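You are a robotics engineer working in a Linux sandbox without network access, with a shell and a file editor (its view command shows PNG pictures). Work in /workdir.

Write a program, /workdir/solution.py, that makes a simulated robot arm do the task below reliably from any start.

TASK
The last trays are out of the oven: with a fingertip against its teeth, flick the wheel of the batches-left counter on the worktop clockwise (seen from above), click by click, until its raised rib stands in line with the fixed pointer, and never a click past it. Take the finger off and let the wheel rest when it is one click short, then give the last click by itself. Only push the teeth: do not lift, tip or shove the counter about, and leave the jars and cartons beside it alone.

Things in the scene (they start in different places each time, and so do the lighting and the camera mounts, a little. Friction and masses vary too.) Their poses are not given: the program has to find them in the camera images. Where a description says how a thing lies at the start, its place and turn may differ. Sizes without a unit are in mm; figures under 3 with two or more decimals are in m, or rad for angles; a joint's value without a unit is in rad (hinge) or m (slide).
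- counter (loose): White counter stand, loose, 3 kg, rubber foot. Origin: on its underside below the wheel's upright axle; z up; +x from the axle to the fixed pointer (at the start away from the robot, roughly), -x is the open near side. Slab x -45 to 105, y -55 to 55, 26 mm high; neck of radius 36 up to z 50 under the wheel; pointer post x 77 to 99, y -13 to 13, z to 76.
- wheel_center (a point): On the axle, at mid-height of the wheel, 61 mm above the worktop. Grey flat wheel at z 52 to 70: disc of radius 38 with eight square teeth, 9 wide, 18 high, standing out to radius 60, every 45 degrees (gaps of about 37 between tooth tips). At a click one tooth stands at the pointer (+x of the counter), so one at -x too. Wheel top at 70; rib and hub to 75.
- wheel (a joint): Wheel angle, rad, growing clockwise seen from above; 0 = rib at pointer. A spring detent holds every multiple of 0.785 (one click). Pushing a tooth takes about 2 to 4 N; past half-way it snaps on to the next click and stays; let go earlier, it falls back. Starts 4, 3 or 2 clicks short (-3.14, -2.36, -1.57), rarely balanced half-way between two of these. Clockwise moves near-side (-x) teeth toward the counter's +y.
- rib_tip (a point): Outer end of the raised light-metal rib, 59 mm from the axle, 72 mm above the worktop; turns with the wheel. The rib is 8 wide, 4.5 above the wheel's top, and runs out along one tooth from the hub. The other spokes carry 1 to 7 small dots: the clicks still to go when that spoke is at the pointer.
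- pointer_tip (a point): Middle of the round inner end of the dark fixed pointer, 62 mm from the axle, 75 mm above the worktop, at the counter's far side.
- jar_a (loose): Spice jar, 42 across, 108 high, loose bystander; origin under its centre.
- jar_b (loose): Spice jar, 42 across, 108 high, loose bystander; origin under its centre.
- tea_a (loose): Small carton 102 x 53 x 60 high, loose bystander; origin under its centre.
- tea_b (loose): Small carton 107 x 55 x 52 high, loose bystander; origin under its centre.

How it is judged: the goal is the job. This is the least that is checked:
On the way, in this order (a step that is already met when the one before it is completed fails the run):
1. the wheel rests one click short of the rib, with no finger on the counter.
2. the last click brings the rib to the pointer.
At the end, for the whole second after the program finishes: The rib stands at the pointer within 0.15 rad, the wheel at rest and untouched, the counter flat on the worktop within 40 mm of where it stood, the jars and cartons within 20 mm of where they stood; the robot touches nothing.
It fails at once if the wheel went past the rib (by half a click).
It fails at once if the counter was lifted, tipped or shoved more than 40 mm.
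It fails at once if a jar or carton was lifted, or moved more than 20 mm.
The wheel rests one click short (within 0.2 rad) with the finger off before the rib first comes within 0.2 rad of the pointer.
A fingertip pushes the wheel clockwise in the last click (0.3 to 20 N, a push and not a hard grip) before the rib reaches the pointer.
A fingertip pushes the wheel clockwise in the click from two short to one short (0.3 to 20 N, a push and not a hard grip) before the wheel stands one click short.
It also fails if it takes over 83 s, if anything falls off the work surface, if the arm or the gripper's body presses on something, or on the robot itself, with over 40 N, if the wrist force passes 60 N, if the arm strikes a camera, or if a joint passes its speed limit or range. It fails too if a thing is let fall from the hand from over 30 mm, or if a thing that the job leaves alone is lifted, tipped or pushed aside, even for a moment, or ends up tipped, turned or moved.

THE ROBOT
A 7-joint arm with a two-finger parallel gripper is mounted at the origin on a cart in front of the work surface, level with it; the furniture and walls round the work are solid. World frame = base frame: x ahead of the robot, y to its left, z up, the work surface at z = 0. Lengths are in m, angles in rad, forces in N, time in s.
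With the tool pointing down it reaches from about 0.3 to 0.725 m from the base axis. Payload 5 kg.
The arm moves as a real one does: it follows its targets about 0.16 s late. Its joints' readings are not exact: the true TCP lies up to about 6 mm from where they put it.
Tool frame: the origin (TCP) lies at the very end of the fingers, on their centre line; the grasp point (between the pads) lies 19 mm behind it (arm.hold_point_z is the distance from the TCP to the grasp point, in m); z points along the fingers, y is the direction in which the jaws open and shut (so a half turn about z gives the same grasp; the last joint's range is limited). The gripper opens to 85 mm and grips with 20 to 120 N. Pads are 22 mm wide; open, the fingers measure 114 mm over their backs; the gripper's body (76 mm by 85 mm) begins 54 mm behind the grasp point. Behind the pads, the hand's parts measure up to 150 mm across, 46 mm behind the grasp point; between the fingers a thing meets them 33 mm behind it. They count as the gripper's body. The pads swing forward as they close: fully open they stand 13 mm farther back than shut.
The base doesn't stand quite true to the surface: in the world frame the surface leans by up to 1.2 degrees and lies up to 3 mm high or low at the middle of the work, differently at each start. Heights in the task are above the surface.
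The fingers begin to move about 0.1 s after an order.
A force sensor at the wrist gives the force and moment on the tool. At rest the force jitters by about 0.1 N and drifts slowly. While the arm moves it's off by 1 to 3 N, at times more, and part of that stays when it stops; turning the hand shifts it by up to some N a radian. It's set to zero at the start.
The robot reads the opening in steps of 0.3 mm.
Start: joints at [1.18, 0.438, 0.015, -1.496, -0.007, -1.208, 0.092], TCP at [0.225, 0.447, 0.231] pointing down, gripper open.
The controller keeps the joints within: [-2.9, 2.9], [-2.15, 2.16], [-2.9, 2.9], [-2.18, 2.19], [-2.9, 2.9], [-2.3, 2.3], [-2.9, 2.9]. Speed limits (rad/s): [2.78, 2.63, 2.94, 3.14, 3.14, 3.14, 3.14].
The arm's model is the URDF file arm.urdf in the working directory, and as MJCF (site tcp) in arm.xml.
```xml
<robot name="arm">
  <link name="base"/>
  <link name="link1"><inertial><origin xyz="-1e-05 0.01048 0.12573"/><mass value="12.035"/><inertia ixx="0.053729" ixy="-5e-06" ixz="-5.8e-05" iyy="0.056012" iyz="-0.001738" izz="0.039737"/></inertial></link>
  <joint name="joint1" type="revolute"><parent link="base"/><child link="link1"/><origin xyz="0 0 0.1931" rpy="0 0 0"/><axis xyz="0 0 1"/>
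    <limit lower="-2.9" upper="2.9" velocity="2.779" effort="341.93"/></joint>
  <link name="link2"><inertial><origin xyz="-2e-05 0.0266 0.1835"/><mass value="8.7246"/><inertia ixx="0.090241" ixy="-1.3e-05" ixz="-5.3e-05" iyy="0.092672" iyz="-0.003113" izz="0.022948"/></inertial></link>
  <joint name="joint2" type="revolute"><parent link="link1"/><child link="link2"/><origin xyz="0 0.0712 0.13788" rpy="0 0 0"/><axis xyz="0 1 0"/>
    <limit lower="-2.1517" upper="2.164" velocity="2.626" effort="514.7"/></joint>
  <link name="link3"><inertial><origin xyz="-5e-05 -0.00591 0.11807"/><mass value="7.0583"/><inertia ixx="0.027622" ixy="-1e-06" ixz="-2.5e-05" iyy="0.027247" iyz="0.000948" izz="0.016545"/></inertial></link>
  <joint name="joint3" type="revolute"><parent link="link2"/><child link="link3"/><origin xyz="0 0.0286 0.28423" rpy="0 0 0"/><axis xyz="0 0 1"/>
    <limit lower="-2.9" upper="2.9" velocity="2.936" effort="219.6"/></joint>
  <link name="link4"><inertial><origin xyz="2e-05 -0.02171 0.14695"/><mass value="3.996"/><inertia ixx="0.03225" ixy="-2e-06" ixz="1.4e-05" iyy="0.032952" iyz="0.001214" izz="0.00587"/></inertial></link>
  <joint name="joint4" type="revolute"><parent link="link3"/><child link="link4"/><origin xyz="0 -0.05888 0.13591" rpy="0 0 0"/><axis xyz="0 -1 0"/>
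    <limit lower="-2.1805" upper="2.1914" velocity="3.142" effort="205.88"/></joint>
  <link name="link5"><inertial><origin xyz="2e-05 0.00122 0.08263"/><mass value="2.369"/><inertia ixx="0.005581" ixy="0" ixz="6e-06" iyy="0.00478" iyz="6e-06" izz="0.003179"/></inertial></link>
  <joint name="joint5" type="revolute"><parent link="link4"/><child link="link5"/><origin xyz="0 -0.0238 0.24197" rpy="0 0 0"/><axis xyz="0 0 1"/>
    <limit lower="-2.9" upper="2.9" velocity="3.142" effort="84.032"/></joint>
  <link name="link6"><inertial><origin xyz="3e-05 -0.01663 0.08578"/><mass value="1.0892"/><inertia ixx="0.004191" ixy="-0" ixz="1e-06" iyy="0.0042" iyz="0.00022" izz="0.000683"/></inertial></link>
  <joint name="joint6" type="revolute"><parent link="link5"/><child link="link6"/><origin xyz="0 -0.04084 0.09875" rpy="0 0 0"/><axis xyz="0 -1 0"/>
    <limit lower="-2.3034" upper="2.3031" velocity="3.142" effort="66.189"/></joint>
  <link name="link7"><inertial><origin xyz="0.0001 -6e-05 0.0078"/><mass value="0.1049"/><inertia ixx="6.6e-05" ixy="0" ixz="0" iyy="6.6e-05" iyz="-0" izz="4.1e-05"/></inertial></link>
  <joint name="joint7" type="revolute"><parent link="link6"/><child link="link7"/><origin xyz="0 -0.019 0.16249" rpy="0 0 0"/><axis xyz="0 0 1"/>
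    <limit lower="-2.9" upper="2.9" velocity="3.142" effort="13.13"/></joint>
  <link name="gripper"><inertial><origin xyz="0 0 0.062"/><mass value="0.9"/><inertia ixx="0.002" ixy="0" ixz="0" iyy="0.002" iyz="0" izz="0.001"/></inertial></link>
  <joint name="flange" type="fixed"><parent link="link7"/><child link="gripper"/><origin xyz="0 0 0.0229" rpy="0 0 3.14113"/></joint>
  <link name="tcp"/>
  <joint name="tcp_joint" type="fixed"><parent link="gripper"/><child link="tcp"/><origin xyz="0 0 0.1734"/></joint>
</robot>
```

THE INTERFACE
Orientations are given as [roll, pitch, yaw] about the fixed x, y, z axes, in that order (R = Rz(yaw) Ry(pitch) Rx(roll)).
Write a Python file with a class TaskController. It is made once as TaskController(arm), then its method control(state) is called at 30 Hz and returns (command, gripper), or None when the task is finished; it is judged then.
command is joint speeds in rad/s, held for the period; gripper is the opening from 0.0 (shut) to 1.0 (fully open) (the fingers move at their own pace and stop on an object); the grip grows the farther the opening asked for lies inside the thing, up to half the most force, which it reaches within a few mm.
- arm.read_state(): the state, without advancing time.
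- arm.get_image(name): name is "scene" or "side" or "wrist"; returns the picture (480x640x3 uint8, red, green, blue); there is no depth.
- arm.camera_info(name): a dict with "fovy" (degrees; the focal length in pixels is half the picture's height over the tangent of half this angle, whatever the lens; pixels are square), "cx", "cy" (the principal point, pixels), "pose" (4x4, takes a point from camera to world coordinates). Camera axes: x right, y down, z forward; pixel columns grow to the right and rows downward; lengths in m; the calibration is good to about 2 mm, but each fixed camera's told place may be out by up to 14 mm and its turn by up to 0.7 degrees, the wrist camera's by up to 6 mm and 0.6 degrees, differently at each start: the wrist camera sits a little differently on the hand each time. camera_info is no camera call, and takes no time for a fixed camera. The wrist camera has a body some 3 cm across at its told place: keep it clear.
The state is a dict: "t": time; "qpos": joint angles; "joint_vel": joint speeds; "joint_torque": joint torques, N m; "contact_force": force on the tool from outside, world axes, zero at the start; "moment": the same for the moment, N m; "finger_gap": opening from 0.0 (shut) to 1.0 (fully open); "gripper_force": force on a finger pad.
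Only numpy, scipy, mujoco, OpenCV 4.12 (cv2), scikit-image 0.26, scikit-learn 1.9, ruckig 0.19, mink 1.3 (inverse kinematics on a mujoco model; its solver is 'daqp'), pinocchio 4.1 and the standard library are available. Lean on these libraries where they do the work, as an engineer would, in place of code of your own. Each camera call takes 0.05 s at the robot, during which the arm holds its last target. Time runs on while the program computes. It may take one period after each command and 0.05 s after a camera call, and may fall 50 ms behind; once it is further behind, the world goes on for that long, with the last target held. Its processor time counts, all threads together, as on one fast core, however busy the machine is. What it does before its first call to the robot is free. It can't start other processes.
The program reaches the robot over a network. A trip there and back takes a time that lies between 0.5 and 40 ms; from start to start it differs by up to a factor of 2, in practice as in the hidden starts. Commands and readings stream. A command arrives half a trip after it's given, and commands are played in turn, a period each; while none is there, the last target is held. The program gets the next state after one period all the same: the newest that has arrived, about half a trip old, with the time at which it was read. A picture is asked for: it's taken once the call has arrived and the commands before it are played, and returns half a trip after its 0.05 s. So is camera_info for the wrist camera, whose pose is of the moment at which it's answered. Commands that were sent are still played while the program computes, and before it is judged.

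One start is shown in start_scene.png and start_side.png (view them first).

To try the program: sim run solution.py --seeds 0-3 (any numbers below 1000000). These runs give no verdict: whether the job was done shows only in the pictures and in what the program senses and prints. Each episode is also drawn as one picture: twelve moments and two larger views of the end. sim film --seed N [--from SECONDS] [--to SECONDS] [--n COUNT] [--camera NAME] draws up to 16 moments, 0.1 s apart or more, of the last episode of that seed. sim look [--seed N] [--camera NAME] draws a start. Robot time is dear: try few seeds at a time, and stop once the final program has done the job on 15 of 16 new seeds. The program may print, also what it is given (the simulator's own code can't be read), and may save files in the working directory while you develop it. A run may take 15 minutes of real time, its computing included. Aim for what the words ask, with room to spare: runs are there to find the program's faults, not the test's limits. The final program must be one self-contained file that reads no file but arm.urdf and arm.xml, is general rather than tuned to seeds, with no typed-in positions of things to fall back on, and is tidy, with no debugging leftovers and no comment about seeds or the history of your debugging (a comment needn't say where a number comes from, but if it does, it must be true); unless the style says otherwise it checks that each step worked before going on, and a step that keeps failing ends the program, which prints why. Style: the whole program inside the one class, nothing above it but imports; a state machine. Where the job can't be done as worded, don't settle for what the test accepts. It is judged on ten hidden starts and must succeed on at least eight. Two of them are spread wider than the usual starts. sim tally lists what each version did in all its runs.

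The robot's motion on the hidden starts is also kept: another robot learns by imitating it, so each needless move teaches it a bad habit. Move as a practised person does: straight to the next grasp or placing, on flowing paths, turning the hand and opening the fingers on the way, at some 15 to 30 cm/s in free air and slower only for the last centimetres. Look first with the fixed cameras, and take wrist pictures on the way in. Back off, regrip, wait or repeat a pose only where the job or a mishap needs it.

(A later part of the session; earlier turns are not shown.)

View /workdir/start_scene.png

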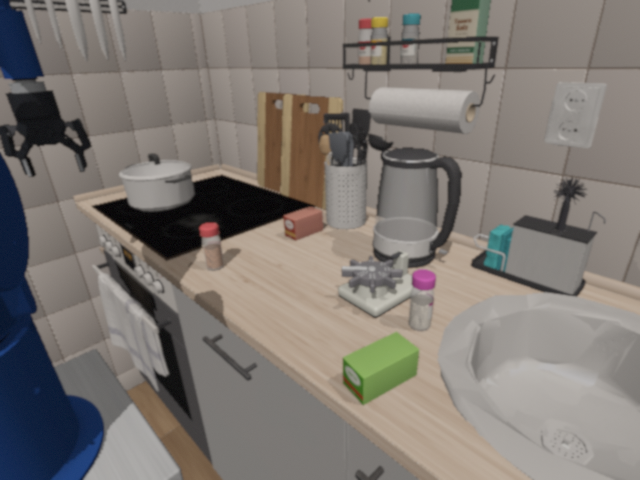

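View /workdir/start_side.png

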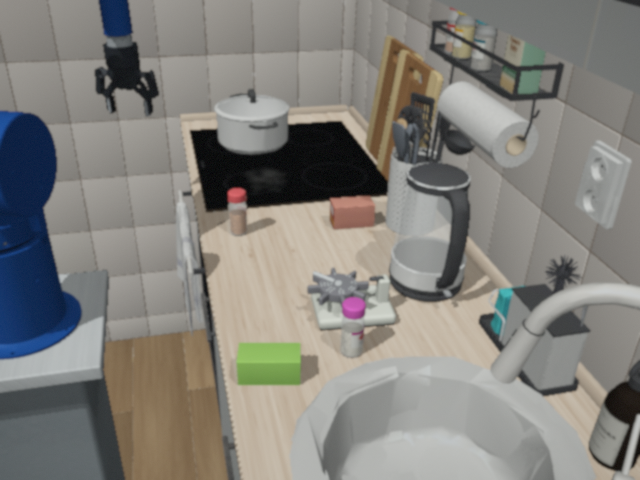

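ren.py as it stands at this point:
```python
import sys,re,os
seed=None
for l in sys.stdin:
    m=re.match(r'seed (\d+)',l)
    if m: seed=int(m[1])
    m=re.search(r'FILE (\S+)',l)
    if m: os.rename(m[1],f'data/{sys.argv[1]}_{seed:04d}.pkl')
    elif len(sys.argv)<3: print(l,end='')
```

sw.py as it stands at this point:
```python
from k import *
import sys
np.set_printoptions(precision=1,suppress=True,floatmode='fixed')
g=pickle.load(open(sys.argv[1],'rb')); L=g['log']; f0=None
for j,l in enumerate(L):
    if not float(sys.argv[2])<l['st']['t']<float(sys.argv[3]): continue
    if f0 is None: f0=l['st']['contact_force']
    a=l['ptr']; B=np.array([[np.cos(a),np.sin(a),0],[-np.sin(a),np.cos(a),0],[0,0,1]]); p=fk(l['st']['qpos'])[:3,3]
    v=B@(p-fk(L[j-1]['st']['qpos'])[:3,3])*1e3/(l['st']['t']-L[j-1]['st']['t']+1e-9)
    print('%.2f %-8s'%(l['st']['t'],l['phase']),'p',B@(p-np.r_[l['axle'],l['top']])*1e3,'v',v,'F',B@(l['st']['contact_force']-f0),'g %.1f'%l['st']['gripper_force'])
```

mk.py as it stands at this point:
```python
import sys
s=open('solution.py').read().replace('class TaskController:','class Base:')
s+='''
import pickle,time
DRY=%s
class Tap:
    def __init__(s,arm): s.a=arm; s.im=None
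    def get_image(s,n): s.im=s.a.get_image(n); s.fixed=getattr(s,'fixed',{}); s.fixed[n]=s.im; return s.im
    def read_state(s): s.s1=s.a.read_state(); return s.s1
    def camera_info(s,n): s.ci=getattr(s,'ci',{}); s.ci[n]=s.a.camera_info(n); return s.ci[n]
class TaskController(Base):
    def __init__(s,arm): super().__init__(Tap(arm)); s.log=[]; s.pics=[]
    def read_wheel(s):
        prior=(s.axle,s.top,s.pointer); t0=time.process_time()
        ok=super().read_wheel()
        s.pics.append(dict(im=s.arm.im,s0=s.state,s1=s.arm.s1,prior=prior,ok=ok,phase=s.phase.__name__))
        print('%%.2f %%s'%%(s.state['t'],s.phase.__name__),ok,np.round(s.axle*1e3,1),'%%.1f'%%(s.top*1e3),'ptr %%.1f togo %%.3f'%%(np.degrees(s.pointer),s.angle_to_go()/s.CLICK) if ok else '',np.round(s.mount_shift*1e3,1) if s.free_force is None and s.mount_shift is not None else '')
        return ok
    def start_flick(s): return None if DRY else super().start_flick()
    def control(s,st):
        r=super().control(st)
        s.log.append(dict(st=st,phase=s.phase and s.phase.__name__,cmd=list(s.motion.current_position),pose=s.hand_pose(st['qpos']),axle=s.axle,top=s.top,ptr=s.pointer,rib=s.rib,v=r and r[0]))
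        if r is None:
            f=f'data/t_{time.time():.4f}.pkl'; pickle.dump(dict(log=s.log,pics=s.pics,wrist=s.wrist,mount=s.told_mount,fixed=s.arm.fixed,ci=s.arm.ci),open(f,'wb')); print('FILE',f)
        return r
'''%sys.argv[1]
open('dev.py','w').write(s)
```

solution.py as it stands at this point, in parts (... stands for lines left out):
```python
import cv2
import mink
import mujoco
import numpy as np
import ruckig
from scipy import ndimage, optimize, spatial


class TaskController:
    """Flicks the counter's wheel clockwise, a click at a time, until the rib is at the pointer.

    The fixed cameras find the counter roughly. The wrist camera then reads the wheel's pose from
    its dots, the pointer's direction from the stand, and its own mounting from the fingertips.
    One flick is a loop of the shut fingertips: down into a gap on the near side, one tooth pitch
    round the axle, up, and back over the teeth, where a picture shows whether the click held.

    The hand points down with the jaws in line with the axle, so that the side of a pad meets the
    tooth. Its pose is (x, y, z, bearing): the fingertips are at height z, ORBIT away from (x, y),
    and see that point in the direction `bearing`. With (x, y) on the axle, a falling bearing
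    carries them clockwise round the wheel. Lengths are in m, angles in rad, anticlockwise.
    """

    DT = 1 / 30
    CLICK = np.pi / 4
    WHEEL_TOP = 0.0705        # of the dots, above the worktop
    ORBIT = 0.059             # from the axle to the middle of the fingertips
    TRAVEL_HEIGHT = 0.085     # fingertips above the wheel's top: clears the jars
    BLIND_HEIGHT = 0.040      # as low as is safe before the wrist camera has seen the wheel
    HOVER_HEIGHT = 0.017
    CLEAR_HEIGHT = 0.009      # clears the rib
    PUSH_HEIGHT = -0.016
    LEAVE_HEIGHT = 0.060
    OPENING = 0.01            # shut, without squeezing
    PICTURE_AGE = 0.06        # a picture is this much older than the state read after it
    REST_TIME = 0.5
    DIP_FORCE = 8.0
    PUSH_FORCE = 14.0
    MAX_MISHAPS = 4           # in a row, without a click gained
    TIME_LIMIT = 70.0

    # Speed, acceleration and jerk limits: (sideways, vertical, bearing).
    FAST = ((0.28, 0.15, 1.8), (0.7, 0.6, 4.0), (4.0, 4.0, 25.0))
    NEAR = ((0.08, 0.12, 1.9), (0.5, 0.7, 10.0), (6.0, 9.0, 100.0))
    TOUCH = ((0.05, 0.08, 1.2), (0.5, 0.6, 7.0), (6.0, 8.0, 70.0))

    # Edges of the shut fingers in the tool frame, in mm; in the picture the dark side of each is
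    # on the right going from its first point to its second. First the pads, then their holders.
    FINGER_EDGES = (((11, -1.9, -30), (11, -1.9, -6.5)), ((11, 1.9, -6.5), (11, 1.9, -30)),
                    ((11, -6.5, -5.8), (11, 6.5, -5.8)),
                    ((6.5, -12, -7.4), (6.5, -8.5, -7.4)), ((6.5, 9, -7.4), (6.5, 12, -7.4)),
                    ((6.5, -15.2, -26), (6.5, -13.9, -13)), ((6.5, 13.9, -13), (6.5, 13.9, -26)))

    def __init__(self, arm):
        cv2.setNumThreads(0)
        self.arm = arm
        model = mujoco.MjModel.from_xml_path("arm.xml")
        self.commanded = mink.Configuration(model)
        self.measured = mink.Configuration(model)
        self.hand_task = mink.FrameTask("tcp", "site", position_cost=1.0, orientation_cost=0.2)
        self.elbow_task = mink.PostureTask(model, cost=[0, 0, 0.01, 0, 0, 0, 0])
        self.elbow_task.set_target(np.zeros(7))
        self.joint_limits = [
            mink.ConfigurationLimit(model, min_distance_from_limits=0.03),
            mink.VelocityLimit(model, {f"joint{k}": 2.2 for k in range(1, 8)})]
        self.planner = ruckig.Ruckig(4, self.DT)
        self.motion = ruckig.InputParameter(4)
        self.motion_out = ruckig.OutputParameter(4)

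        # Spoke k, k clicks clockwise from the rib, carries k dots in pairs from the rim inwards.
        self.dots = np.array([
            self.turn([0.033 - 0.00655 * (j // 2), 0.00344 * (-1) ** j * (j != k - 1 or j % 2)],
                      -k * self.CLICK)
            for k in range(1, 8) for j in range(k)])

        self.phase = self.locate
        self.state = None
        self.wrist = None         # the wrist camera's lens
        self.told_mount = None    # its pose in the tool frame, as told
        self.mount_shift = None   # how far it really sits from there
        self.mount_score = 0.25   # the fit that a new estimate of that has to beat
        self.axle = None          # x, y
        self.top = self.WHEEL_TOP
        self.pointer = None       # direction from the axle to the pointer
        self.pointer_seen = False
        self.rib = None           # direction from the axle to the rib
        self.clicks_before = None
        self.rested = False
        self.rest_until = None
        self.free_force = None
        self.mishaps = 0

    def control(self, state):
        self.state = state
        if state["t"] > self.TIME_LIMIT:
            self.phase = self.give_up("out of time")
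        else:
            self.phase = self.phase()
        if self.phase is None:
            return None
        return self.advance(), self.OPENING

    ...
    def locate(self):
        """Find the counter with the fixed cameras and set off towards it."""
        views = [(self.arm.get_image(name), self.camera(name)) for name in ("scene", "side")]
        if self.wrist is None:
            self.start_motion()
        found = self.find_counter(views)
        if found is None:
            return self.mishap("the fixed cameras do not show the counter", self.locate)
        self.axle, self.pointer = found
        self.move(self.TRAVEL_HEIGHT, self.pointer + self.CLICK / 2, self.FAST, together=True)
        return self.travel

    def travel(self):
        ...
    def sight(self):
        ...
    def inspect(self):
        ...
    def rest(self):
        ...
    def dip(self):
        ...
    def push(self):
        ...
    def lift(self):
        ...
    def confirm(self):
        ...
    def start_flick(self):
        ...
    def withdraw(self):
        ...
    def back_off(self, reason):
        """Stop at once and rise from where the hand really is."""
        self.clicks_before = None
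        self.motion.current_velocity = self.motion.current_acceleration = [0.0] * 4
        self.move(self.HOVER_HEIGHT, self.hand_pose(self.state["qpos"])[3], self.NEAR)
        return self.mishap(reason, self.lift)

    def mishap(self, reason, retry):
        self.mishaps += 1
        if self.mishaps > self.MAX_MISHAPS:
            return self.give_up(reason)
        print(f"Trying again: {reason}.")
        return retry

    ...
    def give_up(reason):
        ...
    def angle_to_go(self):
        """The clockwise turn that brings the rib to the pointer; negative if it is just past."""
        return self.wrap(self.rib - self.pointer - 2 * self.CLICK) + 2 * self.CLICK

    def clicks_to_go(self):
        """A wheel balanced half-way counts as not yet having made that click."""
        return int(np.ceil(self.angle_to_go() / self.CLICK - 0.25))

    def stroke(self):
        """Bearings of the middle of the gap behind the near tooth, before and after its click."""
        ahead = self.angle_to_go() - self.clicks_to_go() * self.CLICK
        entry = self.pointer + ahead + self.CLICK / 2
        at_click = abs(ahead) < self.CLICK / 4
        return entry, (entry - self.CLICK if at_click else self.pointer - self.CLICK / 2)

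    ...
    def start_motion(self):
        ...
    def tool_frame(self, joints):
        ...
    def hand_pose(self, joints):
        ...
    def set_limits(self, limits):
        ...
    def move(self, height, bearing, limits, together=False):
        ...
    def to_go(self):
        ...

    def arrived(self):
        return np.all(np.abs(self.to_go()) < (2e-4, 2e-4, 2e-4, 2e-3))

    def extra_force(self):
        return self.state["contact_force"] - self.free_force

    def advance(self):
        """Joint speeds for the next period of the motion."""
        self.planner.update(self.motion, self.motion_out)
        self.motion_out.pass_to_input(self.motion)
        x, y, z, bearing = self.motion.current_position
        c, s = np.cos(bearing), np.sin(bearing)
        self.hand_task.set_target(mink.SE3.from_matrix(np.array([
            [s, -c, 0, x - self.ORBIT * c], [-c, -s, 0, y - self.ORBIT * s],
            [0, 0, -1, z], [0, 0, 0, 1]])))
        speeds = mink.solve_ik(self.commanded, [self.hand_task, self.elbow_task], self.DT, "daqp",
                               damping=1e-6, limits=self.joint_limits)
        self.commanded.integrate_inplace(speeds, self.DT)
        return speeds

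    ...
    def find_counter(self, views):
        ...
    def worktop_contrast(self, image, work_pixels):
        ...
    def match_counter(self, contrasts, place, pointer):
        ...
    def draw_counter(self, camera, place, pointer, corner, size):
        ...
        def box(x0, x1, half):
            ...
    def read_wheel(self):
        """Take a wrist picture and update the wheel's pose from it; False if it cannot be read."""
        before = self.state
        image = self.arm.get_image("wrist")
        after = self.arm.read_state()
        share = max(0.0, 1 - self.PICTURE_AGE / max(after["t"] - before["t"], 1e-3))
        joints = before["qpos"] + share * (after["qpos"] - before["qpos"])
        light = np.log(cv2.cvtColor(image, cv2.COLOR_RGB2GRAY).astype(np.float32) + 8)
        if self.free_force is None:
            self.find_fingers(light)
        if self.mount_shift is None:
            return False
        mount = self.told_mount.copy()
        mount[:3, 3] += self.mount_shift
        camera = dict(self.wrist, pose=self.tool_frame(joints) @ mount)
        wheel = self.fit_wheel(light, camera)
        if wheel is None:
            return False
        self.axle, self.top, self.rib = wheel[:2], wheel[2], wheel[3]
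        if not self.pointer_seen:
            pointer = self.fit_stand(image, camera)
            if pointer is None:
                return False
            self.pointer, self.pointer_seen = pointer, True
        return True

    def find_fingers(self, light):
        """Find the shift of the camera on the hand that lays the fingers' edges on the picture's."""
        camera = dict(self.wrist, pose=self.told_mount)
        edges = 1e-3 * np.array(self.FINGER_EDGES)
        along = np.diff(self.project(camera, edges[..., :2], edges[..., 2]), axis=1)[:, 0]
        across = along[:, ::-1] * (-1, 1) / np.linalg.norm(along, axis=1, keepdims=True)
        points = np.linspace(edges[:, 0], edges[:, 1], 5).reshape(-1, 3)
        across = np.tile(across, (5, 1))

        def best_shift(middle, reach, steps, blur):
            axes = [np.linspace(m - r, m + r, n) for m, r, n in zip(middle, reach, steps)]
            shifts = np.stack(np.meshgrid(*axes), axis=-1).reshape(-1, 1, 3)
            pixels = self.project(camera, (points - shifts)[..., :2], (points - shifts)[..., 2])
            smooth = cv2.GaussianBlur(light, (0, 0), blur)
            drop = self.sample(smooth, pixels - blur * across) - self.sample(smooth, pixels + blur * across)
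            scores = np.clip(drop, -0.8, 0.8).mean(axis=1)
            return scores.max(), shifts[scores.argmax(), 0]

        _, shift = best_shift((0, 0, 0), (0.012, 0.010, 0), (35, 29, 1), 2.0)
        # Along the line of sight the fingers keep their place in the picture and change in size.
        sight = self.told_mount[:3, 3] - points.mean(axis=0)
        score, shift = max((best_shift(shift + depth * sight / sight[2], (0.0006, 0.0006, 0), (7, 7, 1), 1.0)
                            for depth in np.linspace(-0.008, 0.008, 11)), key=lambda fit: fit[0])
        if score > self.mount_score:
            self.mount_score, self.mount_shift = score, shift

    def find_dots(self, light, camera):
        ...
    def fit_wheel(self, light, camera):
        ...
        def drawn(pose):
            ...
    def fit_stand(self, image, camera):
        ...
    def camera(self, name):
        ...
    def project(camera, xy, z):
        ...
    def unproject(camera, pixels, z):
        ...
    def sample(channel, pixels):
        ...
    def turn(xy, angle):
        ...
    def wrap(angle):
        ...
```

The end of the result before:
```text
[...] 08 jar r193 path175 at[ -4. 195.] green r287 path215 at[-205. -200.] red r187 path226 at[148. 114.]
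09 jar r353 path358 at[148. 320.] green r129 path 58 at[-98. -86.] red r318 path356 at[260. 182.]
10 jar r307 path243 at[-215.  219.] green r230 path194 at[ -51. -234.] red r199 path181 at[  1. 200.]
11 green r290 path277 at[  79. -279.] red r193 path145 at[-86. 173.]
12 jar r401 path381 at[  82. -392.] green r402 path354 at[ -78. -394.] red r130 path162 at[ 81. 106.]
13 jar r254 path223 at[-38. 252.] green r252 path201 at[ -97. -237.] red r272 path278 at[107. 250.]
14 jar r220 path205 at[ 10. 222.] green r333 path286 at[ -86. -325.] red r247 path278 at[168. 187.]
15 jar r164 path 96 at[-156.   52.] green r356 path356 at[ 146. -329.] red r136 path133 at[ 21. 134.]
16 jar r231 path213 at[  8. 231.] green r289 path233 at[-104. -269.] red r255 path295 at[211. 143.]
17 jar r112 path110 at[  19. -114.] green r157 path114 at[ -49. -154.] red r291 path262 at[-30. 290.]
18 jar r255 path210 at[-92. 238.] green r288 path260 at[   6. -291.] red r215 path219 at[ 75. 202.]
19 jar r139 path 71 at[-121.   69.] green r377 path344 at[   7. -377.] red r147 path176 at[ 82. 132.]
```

```bash
cd /workdir; python - <<'E'
s=open('solution.py').read()
def between(a,b,new):
    global s
    i=s.index(a); j=s.index(b,i); s=s[:i]+new+s[j:]
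between('    The fixed cameras find','    # Edges of the shut','''    The fixed cameras find the counter roughly. The wrist camera then reads the wheel's pose from
    its dots, the pointer's direction from the stand, and its own mounting from the fingertips.
    Each click is one loop of the shut fingertips: down beside the near tooth, a short swipe across
    it, and up, where a picture shows whether the click held. The swipe is brisk and has a run-up,
    because under a slow push the wheel tends to stick and drag the stand along.

    The hand points down with its jaws along the counter's x axis, so that the side of a pad meets
    the tooth. Lengths are in m; angles are in rad and grow anticlockwise.
    """

    DT = 1 / 30
    CLICK = np.pi / 4
    WHEEL_TOP = 0.0705        # of the dots, above the worktop

    # Places of the fingertips in the counter's frame, and their heights above the wheel's top.
    WIND_UP = (-0.065, -0.038)
    FOLLOW_THROUGH = (-0.062, 0.025)
    TRAVEL_HEIGHT = 0.085     # clears the jars
    SIGHT_HEIGHT = 0.050      # safe before the wrist camera has seen the wheel
    HOVER_HEIGHT = 0.018      # clears the rib
    FLICK_HEIGHT = -0.014

    OPENING = 0.01            # shut, without squeezing
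    PICTURE_AGE = 0.06        # a picture is this much older than the state read after it
    REST_TIME = 0.5
    LANDING_FORCE = 8.0
    MAX_MISHAPS = 4           # in a row, without a click gained
    TIME_LIMIT = 70.0

    # Speed, acceleration and jerk limits, each as (sideways, vertical, turning).
    TRAVEL = ((0.28, 0.15, 1.8), (0.7, 0.6, 4.0), (4.0, 4.0, 25.0))
    NEAR = ((0.18, 0.15, 1.5), (1.0, 0.9, 6.0), (12.0, 12.0, 60.0))
    DIP = ((0.18, 0.09, 1.5), (1.0, 0.8, 6.0), (12.0, 10.0, 60.0))
    FLICK = ((0.30, 0.09, 1.5), (3.5, 0.8, 6.0), (70.0, 10.0, 60.0))

''')
between('        self.pointer_seen = False','    def control','''        self.rib = None           # direction from the axle to the rib
        self.clicks_before = None  # clicks to go before the latest flick
        self.rest_until = None
        self.free_force = None
        self.mishaps = 0

''')
between('        self.move(self.TRAVEL_HEIGHT, self.pointer','    def mishap','''        self.move(self.WIND_UP, self.TRAVEL_HEIGHT, self.TRAVEL, together=True)
        return self.travel

    def travel(self):
        """Cross above the jars, and curve downwards near the wheel."""
        if self.sideways_to_go() > 0.05:
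            return self.travel
        self.move(self.WIND_UP, self.SIGHT_HEIGHT, self.TRAVEL, together=True)
        return self.sight

    def sight(self):
        """Take a wrist picture on the way in."""
        if self.sideways_to_go() > 0.008:
            return self.sight
        return self.plan_click()

    def approach(self):
        """Come over the start of the swipe and curve down to it."""
        if self.sideways_to_go() > 0.006 or self.to_go()[2] < -0.015 or abs(self.to_go()[3]) > 0.05:
            return self.approach
        self.free_force = self.state["contact_force"]
        self.move(self.swipe_start(), self.FLICK_HEIGHT, self.DIP)
        return self.dip

    def dip(self):
        """Lower the fingertips until they are measured to be level with the teeth."""
        tip = self.tool_frame(self.state["qpos"])[:3, 3]
        if self.state["contact_force"][2] - self.free_force[2] > self.LANDING_FORCE:
            self.motion.current_velocity = self.motion.current_acceleration = [0.0] * 4
            self.move(self.swipe_start(), self.SIGHT_HEIGHT, self.NEAR)
            return self.mishap("the fingertips landed on something", self.inspect)
        if tip[2] > self.top + self.FLICK_HEIGHT + 0.007:
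            return self.dip
        self.clicks_before = self.clicks_to_go()
        self.move(self.FOLLOW_THROUGH, self.FLICK_HEIGHT, self.FLICK if self.at_click() else self.DIP)
        return self.flick

    def flick(self):
        """Carry the tooth past half-way, ending in the next gap so that the wheel cannot run on."""
        if self.sideways_to_go() > 0.0005:
            return self.flick
        last = self.clicks_before == 1
        self.move(self.FOLLOW_THROUGH, self.SIGHT_HEIGHT if last else self.HOVER_HEIGHT, self.NEAR)
        return self.inspect

    def inspect(self):
        """Once the fingertips are off the wheel, see where it stands."""
        if np.abs(self.to_go()).max() > 0.0005:
            return self.inspect
        return self.plan_click()

    def rest(self):
        """One click short: keep the finger off and see that the wheel stands still."""
        if self.state["t"] < self.rest_until:
            return self.rest
        rib = self.rib
        if not self.read_wheel() or abs(self.wrap(self.rib - rib)) > 0.06:
            return self.mishap("the wheel is not seen at rest", self.inspect)
        return self.wind_up()

    # ---------------------------------------------------------------- transitions

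    def plan_click(self):
        """Count the clicks still to go in a wrist picture and choose what comes next."""
        if not self.read_wheel():
            # A change of place also moves the hand's shadow on the wheel.
            height = self.SIGHT_HEIGHT + 0.015 * (self.mishaps + 1)
            self.move(self.FOLLOW_THROUGH, height, self.NEAR)
            return self.mishap("the wrist camera cannot read the wheel", self.inspect)
        angle, clicks = self.angle_to_go(), self.clicks_to_go()
        if abs(angle) < 0.15:
            print(f"Done: the rib stands at the pointer ({angle:+.3f} rad).")
            return None
        if clicks <= 0:
            return self.give_up(f"the rib stands {angle:+.2f} rad from the pointer, with no click to go")
        before, self.clicks_before = self.clicks_before, None
        if before is not None and clicks < before:
            self.mishaps = 0
        elif before is not None:
            return self.mishap("the wheel did not click", self.inspect)
        if clicks == 1:
            self.rest_until = self.state["t"] + self.REST_TIME
            return self.rest
        return self.wind_up()

    def wind_up(self):
        self.move(self.swipe_start(), self.HOVER_HEIGHT, self.NEAR, together=True)
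        return self.approach

''')
between('    def stroke','    def advance','''    def past_click(self):
        """How far the wheel has already turned into the click that it is to make."""
        return self.clicks_to_go() * self.CLICK - self.angle_to_go()

    def at_click(self):
        return abs(self.past_click()) < self.CLICK / 4

    def swipe_start(self):
        """A balanced wheel needs no run-up, only a nudge from the middle of the near gap."""
        if self.at_click():
            return self.WIND_UP
        return self.turn((self.FOLLOW_THROUGH[0], 0), self.CLICK / 2 - self.past_click())

    # ---------------------------------------------------------------- motion

    def start_motion(self):
        self.wrist = self.camera("wrist")
        tool = self.tool_frame(self.state["qpos"])
        self.told_mount = np.linalg.inv(tool) @ self.wrist["pose"]
        self.commanded.update(self.state["qpos"])
        pose = [*tool[:3, 3], np.arctan2(tool[1, 0], tool[0, 0])]
        self.motion.current_position = self.motion.target_position = pose
        self.set_limits(self.TRAVEL)

    def tool_frame(self, joints):
        self.measured.update(joints)
        return self.measured.get_transform_frame_to_world("tcp", "site").as_matrix()

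    def set_limits(self, limits):
        self.motion.max_velocity, self.motion.max_acceleration, self.motion.max_jerk = (
            [side, side, up, turn] for side, up, turn in limits)

    def move(self, place, height, limits, together=False):
        """Head for a place in the counter's frame, blending with the motion under way.

        Height and turn keep in step with the sideways motion if `together`, else go their own pace.
        """
        x, y = self.axle + self.turn(place, self.pointer)
        self.motion.target_position = [x, y, self.top + height, self.pointer - np.pi / 2]
        self.set_limits(limits)
        in_step, free = ruckig.Synchronization.Phase, ruckig.Synchronization.No
        self.motion.per_dof_synchronization = [in_step] * 2 + [in_step if together else free] * 2

    def to_go(self):
        """What is left of the commanded motion: x, y, z and turn."""
        return np.subtract(self.motion.target_position, self.motion.current_position)

    def sideways_to_go(self):
        return np.linalg.norm(self.to_go()[:2])

''')
between('        x, y, z, bearing =','        speeds =','''        x, y, z, yaw = self.motion.current_position
        self.hand_task.set_target(mink.SE3.from_rotation_and_translation(
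            mink.SO3.from_rpy_radians(np.pi, 0, yaw), np.array([x, y, z])))
''')
between('        self.axle, self.top, self.rib = wheel','    def find_fingers','''        self.axle, self.top, self.rib = wheel[:2], wheel[2], wheel[3]
        pointer = self.fit_stand(image, camera)
        if pointer is None:
            return False
        self.pointer = pointer
        return True

''')
s=s.replace("        if self.free_force is None:\n            self.find_fingers","        if self.mount_shift is None:\n            self.find_fingers")
s=s.replace("        self.mount_score = 0.25   # the fit that a new estimate of that has to beat\n","")
s=s.replace('''        if score > self.mount_score:
            self.mount_score, self.mount_shift = score, shift
''','''        return shift if score > 0.25 else None
''').replace("            self.find_fingers(light)","            self.mount_shift = self.find_fingers(light)")
s=s.replace("Find the shift of the camera on the hand that lays the fingers' edges on the picture's.","The shift of the camera that lays the fingers' edges on the picture's, or None.")
open('solution.py','w').write(s)
m=open('mk.py').read().replace("pose=s.hand_pose(st['qpos']),","").replace("    def start_flick(s): return None if DRY else super().start_flick()\n","")
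open('mk.py','w').write(m)
E
python mk.py False; sim run dev.py --seeds 0-2 | python ren.py r; python sw.py data/r_0002.pkl 2.1 5.6
```

```text
seed 0: ran (10.2 s, 0.05 s of it while the program computed)
  peaks (forces smoothed over 0.04 s; joint_speed as a share of its limit): {'wrist_N': 10.58, 'joint_speed': 0.39}
  printed:
    2.33 sight True [490.6  31.8] 73.4 ptr -18.0 togo 2.007 [ 1.6 -0.8  1.6]
    4.40 inspect True [490.8  29.6] 72.2 ptr -17.5 togo 1.368 
    Trying again: the wheel did not click.
    4.49 inspect True [491.   30.5] 72.0 ptr -17.5 togo 1.371 
    6.08 inspect True [490.7  31.1] 71.6 ptr -17.0 togo 0.984 
    6.58 rest True [490.8  31.1] 72.0 ptr -17.0 togo 0.984 
    8.84 inspect True [489.2  26.3] 72.6 ptr -15.0 togo -0.001 
    Done: the rib stands at the pointer (-0.001 rad).
seed 1: ran (11.77 s, 0.05 s of it while the program computed)
  peaks (forces smoothed over 0.04 s; joint_speed as a share of its limit): {'wrist_N': 3.12, 'joint_speed': 0.28}
  printed:
    2.20 sight True [576.8  56.8] 73.5 ptr 2.0 togo 3.478 [ 2.4  4.4 -3.2]
    4.12 inspect True [578.3  53.8] 71.4 ptr 3.5 togo 2.996 
    5.98 inspect True [578.4  53.8] 72.8 ptr 3.5 togo 1.996 
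    7.85 inspect True [578.4  53.7] 73.0 ptr 3.5 togo 0.993 
    8.35 rest True [578.3  53.8] 73.2 ptr 3.0 togo 1.004 
    10.42 inspect True [578.   53.9] 72.3 ptr 3.0 togo 0.008 
    Done: the rib stands at the pointer (+0.006 rad).
seed 2: ran (9.76 s, 0.07 s of it while the program computed)
  peaks (forces smoothed over 0.04 s; joint_speed as a share of its limit): {'wrist_N': 4.5, 'joint_speed': 0.4}
  printed:
    2.52 sight True [544.1  38.5] 70.7 ptr -35.0 togo 3.021 [ 4.1 -0.1 -3.2]
    4.15 inspect True [544.7  37.3] 69.4 ptr -34.0 togo 1.992 
    5.91 inspect True [545.   37.4] 70.9 ptr -34.0 togo 0.992 
    6.41 rest True [544.7  37.5] 70.7 ptr -34.0 togo 0.992 
    8.40 inspect True [544.5  37.7] 70.2 ptr -34.0 togo -0.007 
    Done: the rib stands at the pointer (-0.005 rad).
seed 0 drawn, picture: /workdir/pics/film_46_0.png
seed 1 drawn, picture: /workdir/pics/film_46_1.png
seed 2 drawn, picture: /workdir/pics/film_46_2.png
3 run
2.12 travel   p [-151.5   -0.4  103.5] v [240.4 -93.5 -37.7] F [0.0 0.0 0.0] g 0.0
2.16 sight    p [-143.5   -3.5  102.3] v [239.6 -93.9 -37.5] F [0.4 0.3 0.6] g 0.0
2.19 sight    p [-135.6   -6.7  101.0] v [236.8 -95.1 -38.0] F [-0.2  1.0  0.5] g 0.0
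2.23 sight    p [-127.8   -9.9   99.7] v [232.2 -95.5 -38.4] F [-0.1  0.9 -0.4] g 0.0
2.26 sight    p [-120.3  -13.1   98.4] v [226.0 -96.4 -39.4] F [ 0.6 -0.1  0.6] g 0.0
2.29 sight    p [-113.1  -16.2   97.1] v [216.0 -93.5 -39.1] F [ 1.7  0.9 -0.5] g 0.0
2.33 sight    p [-106.3  -19.1   95.7] v [203.8 -87.7 -40.5] F [ 0.9  0.5 -0.3] g 0.0
2.36 sight    p [-100.1  -21.8   94.3] v [187.6 -81.7 -42.1] F [0.5 0.4 0.5] g 0.0
2.39 sight    p [-94.5 -24.3  92.8] v [167.8 -73.7 -46.7] F [-0.0 -0.3  0.7] g 0.0
2.42 sight    p [-89.6 -26.5  91.0] v [144.3 -66.4 -55.0] F [-0.0  0.7  1.4] g 0.0
2.46 sight    p [-85.6 -28.4  88.9] v [120.5 -55.4 -63.0] F [ 0.9 -0.7  0.3] g 0.0
2.49 sight    p [-82.4 -29.9  86.4] v [ 96.1 -47.2 -73.5] F [ 0.6 -0.2  0.6] g 0.0
2.52 approach p [-79.3 -25.3  83.6] v [ 82.4 -31.0 -78.7] F [ 0.8 -0.5  1.0] g 0.0
2.62 approach p [-73.2 -25.5  76.0] v [ 67.2  -2.8 -83.1] F [0.6 0.7 0.5] g 0.0
2.65 approach p [-71.8 -25.5  73.4] v [ 41.9   0.8 -77.9] F [ 0.8  0.8 -0.0] g 0.0
2.68 approach p [-70.8 -25.6  70.8] v [ 29.9  -0.9 -77.2] F [0.1 0.2 0.4] g 0.0
2.72 approach p [-70.0 -25.7  68.0] v [ 22.9  -5.7 -83.0] F [0.2 0.8 0.2] g 0.0
2.75 approach p [-69.4 -26.0  64.9] v [ 19.3  -9.1 -93.5] F [0.2 1.3 0.2] g 0.0
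2.78 approach p [-68.8 -26.6  61.3] v [  16.0  -17.6 -108.9] F [ 0.2  1.2 -0.1] g 0.0
2.82 dip      p [-68.5 -27.5  57.1] v [  11.3  -24.8 -126.0] F [ 0.0 -0.2  0.1] g 0.0
2.85 dip      p [-68.1 -28.5  52.5] v [  11.1  -31.3 -137.7] F [-0.3  0.6  0.5] g 0.0
2.88 dip      p [-67.8 -29.5  47.7] v [   8.8  -31.3 -145.5] F [-0.7  0.5  0.2] g 0.0
2.92 dip      p [-67.5 -30.6  42.7] v [  10.0  -30.6 -147.3] F [-0.2  0.8  0.4] g 0.0
2.95 dip      p [-67.2 -31.5  37.9] v [   9.1  -26.7 -146.1] F [0.6 0.1 0.6] g 0.0
2.98 dip      p [-66.9 -32.3  33.3] v [   7.1  -26.4 -138.8] F [0.7 0.3 0.2] g 0.0
3.02 dip      p [-66.8 -33.1  29.0] v [   4.3  -23.2 -127.0] F [0.9 0.2 0.1] g 0.0
3.05 dip      p [-66.8 -33.7  25.2] v [  -1.1  -16.3 -113.7] F [ 1.0 -0.2  0.3] g 0.0
3.08 dip      p [-66.8 -34.1  21.9] v [ -0.2 -13.7 -99.1] F [0.5 0.7 0.0] g 0.0
3.12 dip      p [-66.6 -34.4  19.1] v [  5.5 -10.0 -85.4] F [0.5 0.7 0.3] g 0.0
3.15 dip      p [-66.3 -34.6  16.5] v [  8.9  -5.6 -77.4] F [1.0 0.6 0.8] g 0.0
3.18 dip      p [-66.0 -34.7  14.0] v [ 10.4  -1.0 -74.3] F [0.9 0.4 0.8] g 0.0
3.22 dip      p [-65.6 -34.7  11.5] v [ 10.7  -2.2 -74.7] F [ 0.9 -0.1  0.5] g 0.0
3.25 dip      p [-65.4 -34.8   8.9] v [  8.4  -2.4 -78.5] F [0.4 0.2 0.8] g 0.0
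3.28 dip      p [-65.2 -35.0   6.1] v [  5.6  -4.9 -83.2] F [0.8 0.6 0.2] g 0.0
3.32 dip      p [-65.1 -35.2   3.2] v [  3.7  -7.2 -88.0] F [1.1 0.3 0.8] g 0.0
3.35 dip      p [-65.0 -35.5   0.1] v [  1.7  -9.5 -92.0] F [1.4 0.4 1.1] g 0.0
3.38 dip      p [-65.0 -36.0  -3.0] v [ -0.6 -12.9 -93.3] F [0.5 0.4 0.8] g 0.0
3.42 dip      p [-65.1 -36.4  -6.0] v [ -3.6 -13.2 -89.6] F [0.5 0.6 0.4] g 0.0
3.45 flick    p [-65.3 -36.9  -8.7] v [ -4.8 -15.1 -81.0] F [0.0 0.7 0.2] g 0.0
3.48 flick    p [-65.5 -37.5 -10.9] v [ -5.9 -16.7 -67.3] F [0.2 0.5 0.1] g 0.0
3.52 flick    p [-65.6 -37.9 -12.6] v [ -4.0 -13.8 -49.7] F [0.6 1.0 0.3] g 0.0
3.55 flick    p [-65.6 -38.2 -13.6] v [ -0.6  -7.0 -31.4] F [0.7 0.3 0.1] g 0.0
3.58 flick    p [-65.8 -38.3 -14.2] v [ -4.1  -3.5 -18.5] F [0.4 0.6 0.7] g 0.0
3.62 flick    p [-65.8 -38.1 -14.7] v [ -0.0   6.2 -14.5] F [-0.2 -2.1  0.4] g 0.0
3.65 flick    p [-64.7 -35.4 -14.8] v [31.4 80.5 -2.0] F [ 0.8 -2.2 -0.1] g 0.0
3.68 flick    p [-63.3 -30.3 -14.3] v [ 43.2 152.1  14.8] F [ 0.8 -3.1  0.8] g 0.0
3.72 flick    p [-61.8 -23.0 -13.5] v [ 43.9 220.2  24.3] F [ 0.6 -2.4  1.0] g 0.0
3.75 inspect  p [-60.2 -13.6 -12.7] v [ 47.8 282.6  22.8] F [-6.8 -9.3  0.8] g 4.2
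3.78 inspect  p [-58.9  -3.3 -12.4] v [ 39.0 308.1   9.8] F [-3.8 -3.1  0.3] g 2.3
3.82 inspect  p [-57.7   6.7 -12.6] v [ 37.2 298.3  -6.7] F [0.6 0.9 2.1] g 0.5
3.85 inspect  p [-57.2  14.6 -13.3] v [ 14.8 237.1 -22.4] F [0.7 2.1 2.3] g 0.2
3.88 inspect  p [-57.7  19.5 -14.4] v [-14.5 148.0 -30.4] F [0.4 3.2 1.0] g 0.0
3.92 inspect  p [-59.0  21.6 -15.3] v [-39.4  62.5 -26.7] F [0.5 2.4 0.3] g 0.0
3.95 inspect  p [-60.6  21.7 -15.6] v [-47.3   5.1 -10.7] F [ 0.5  1.7 -0.1] g 0.0
3.98 inspect  p [-62.0  21.0 -15.2] v [-42.5 -21.3  11.1] F [0.8 2.0 0.6] g 0.0
4.02 inspect  p [-63.1  19.9 -14.5] v [-34.4 -34.5  22.0] F [ 0.4  0.8 -0.9] g 0.0
4.05 inspect  p [-63.9  19.0 -12.8] v [-22.7 -26.9  50.9] F [ 1.4  0.2 -1.4] g 0.0
4.08 inspect  p [-64.1  18.8  -9.9] v [-5.2 -6.6 88.7] F [ 0.9 -0.2 -0.9] g 0.0
4.12 inspect  p [-63.7  19.2  -5.8] v [ 10.2  12.7 121.3] F [ 0.2 -0.4  0.2] g 0.0
4.15 approach p [-63.8  21.9   0.3] v [ 23.9  27.4 145.5] F [-0.5 -0.1  0.2] g 0.0
4.24 approach p [-60.9  25.2  13.7] v [ 32.0  36.6 145.9] F [0.8 0.5 1.1] g 0.0
4.28 approach p [-60.1  26.2  17.2] v [ 23.1  29.3 105.2] F [1.0 1.1 1.7] g 0.0
4.31 approach p [-59.8  26.8  19.6] v [ 9.7 18.4 72.5] F [1.0 0.8 1.3] g 0.0
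4.34 approach p [-59.9  27.0  20.9] v [-2.8  6.6 39.5] F [1.0 1.1 1.1] g 0.0
4.38 approach p [-60.0  27.1  21.5] v [-3.3  2.0 18.1] F [0.1 0.5 0.7] g 0.0
4.41 approach p [-59.9  27.1  21.8] v [1.4 0.4 8.6] F [1.3 1.1 0.9] g 0.0
4.44 approach p [-60.6  26.3  21.7] v [-21.3 -24.4  -3.3] F [1.6 1.9 0.8] g 0.0
4.47 approach p [-62.5  23.8  21.1] v [-55.1 -75.8 -19.1] F [-0.1  2.6  1.5] g 0.0
4.51 approach p [-64.5  19.7  20.1] v [ -61.7 -120.7  -28.9] F [-1.2  1.3  1.4] g 0.0
4.54 approach p [-66.0  14.9  19.1] v [ -43.3 -146.2  -29.2] F [-0.5  1.0  0.4] g 0.0
4.58 approach p [-66.9   9.1  18.4] v [ -29.1 -174.2  -20.9] F [-0.1  1.8  0.2] g 0.0
4.61 approach p [-67.4   2.6  18.1] v [ -14.9 -193.1   -9.9] F [1.0 0.1 1.0] g 0.0
4.64 dip      p [-67.4  -4.0  18.1] v [   0.8 -199.2   -0.4] F [0.6 0.4 1.1] g 0.0
4.67 dip      p [-67.0 -10.5  18.3] v [  11.0 -194.9    6.6] F [0.4 0.4 1.3] g 0.0
4.71 dip      p [-66.6 -16.8  18.6] v [  13.2 -188.5    9.9] F [ 1.2 -0.6  1.4] g 0.0
4.74 dip      p [-66.3 -22.5  19.0] v [   8.9 -171.0    9.6] F [ 1.2 -0.1  1.0] g 0.0
4.78 dip      p [-66.1 -27.4  19.2] v [   4.8 -148.0    8.7] F [1.3 0.1 0.1] g 0.0
4.81 dip      p [-65.9 -31.1  19.4] v [   8.2 -110.4    5.0] F [0.5 0.4 0.2] g 0.0
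4.84 dip      p [-65.4 -33.5  19.2] v [ 13.7 -72.7  -5.7] F [0.1 0.5 0.8] g 0.0
4.88 dip      p [-64.8 -34.9  18.6] v [ 17.1 -40.0 -19.7] F [ 1.0 -0.1  1.2] g 0.0
4.91 dip      p [-64.2 -35.4  17.6] v [ 19.3 -15.2 -28.6] F [ 0.4 -0.5  0.0] g 0.0
4.94 dip      p [-63.5 -35.2  16.6] v [ 21.8   4.5 -30.1] F [0.5 0.1 0.6] g 0.0
4.97 dip      p [-62.9 -34.8  15.1] v [ 17.2  12.6 -44.4] F [0.4 0.0 0.4] g 0.0
5.01 dip      p [-62.6 -34.5  12.9] v [  9.2   9.6 -66.1] F [0.8 0.4 0.4] g 0.0
5.04 dip      p [-62.6 -34.5  10.0] v [  0.8  -0.5 -86.5] F [-0.2  0.0  0.6] g 0.0
5.08 dip      p [-62.8 -34.8   6.6] v [  -8.2   -8.0 -104.5] F [0.7 0.7 0.2] g 0.0
5.11 dip      p [-63.3 -35.2   2.8] v [ -13.6  -12.9 -113.9] F [ 1.3 -0.1 -0.4] g 0.0
5.14 dip      p [-63.9 -35.8  -1.2] v [ -17.5  -17.8 -118.5] F [ 0.4 -0.2  0.2] g 0.0
5.17 dip      p [-64.5 -36.4  -4.9] v [ -19.3  -19.0 -112.7] F [ 0.5  0.2 -0.4] g 0.0
5.21 flick    p [-65.1 -37.2  -8.3] v [ -18.4  -22.1 -100.9] F [ 0.7 -0.0 -0.9] g 0.0
5.24 flick    p [-65.6 -37.8 -11.0] v [-14.2 -20.2 -80.5] F [ 0.3  0.6 -0.5] g 0.0
5.28 flick    p [-65.9 -38.4 -12.9] v [ -7.4 -16.4 -57.1] F [ 0.5  0.5 -0.1] g 0.0
5.31 flick    p [-65.9 -38.6 -14.0] v [ -0.5  -7.6 -33.8] F [ 0.0  0.4 -0.7] g 0.0
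5.34 flick    p [-66.0 -38.7 -14.6] v [ -3.5  -2.2 -18.0] F [0.1 0.6 0.4] g 0.0
5.38 flick    p [-65.9 -38.6 -15.0] v [  1.2   4.4 -11.7] F [-0.7 -1.4 -0.1] g 0.0
5.41 flick    p [-64.8 -35.9 -14.9] v [34.9 78.7  2.4] F [-1.0 -1.4 -0.3] g 0.0
5.44 flick    p [-63.3 -30.8 -14.4] v [ 44.4 153.5  16.9] F [-0.3 -1.7  0.4] g 0.0
5.47 flick    p [-61.8 -23.3 -13.5] v [ 43.8 224.7  27.5] F [ 0.5 -2.0  0.1] g 0.0
5.51 inspect  p [-60.2 -13.7 -12.6] v [ 49.7 288.6  25.0] F [-2.1 -5.6  0.4] g 3.6
5.54 inspect  p [-58.9  -3.4 -12.2] v [ 38.1 307.6  11.4] F [-2.7 -2.8 -0.1] g 1.7
5.58 inspect  p [-57.8   6.3 -12.4] v [ 35.0 293.9  -5.7] F [ 0.7 -0.8  2.3] g 1.3
```

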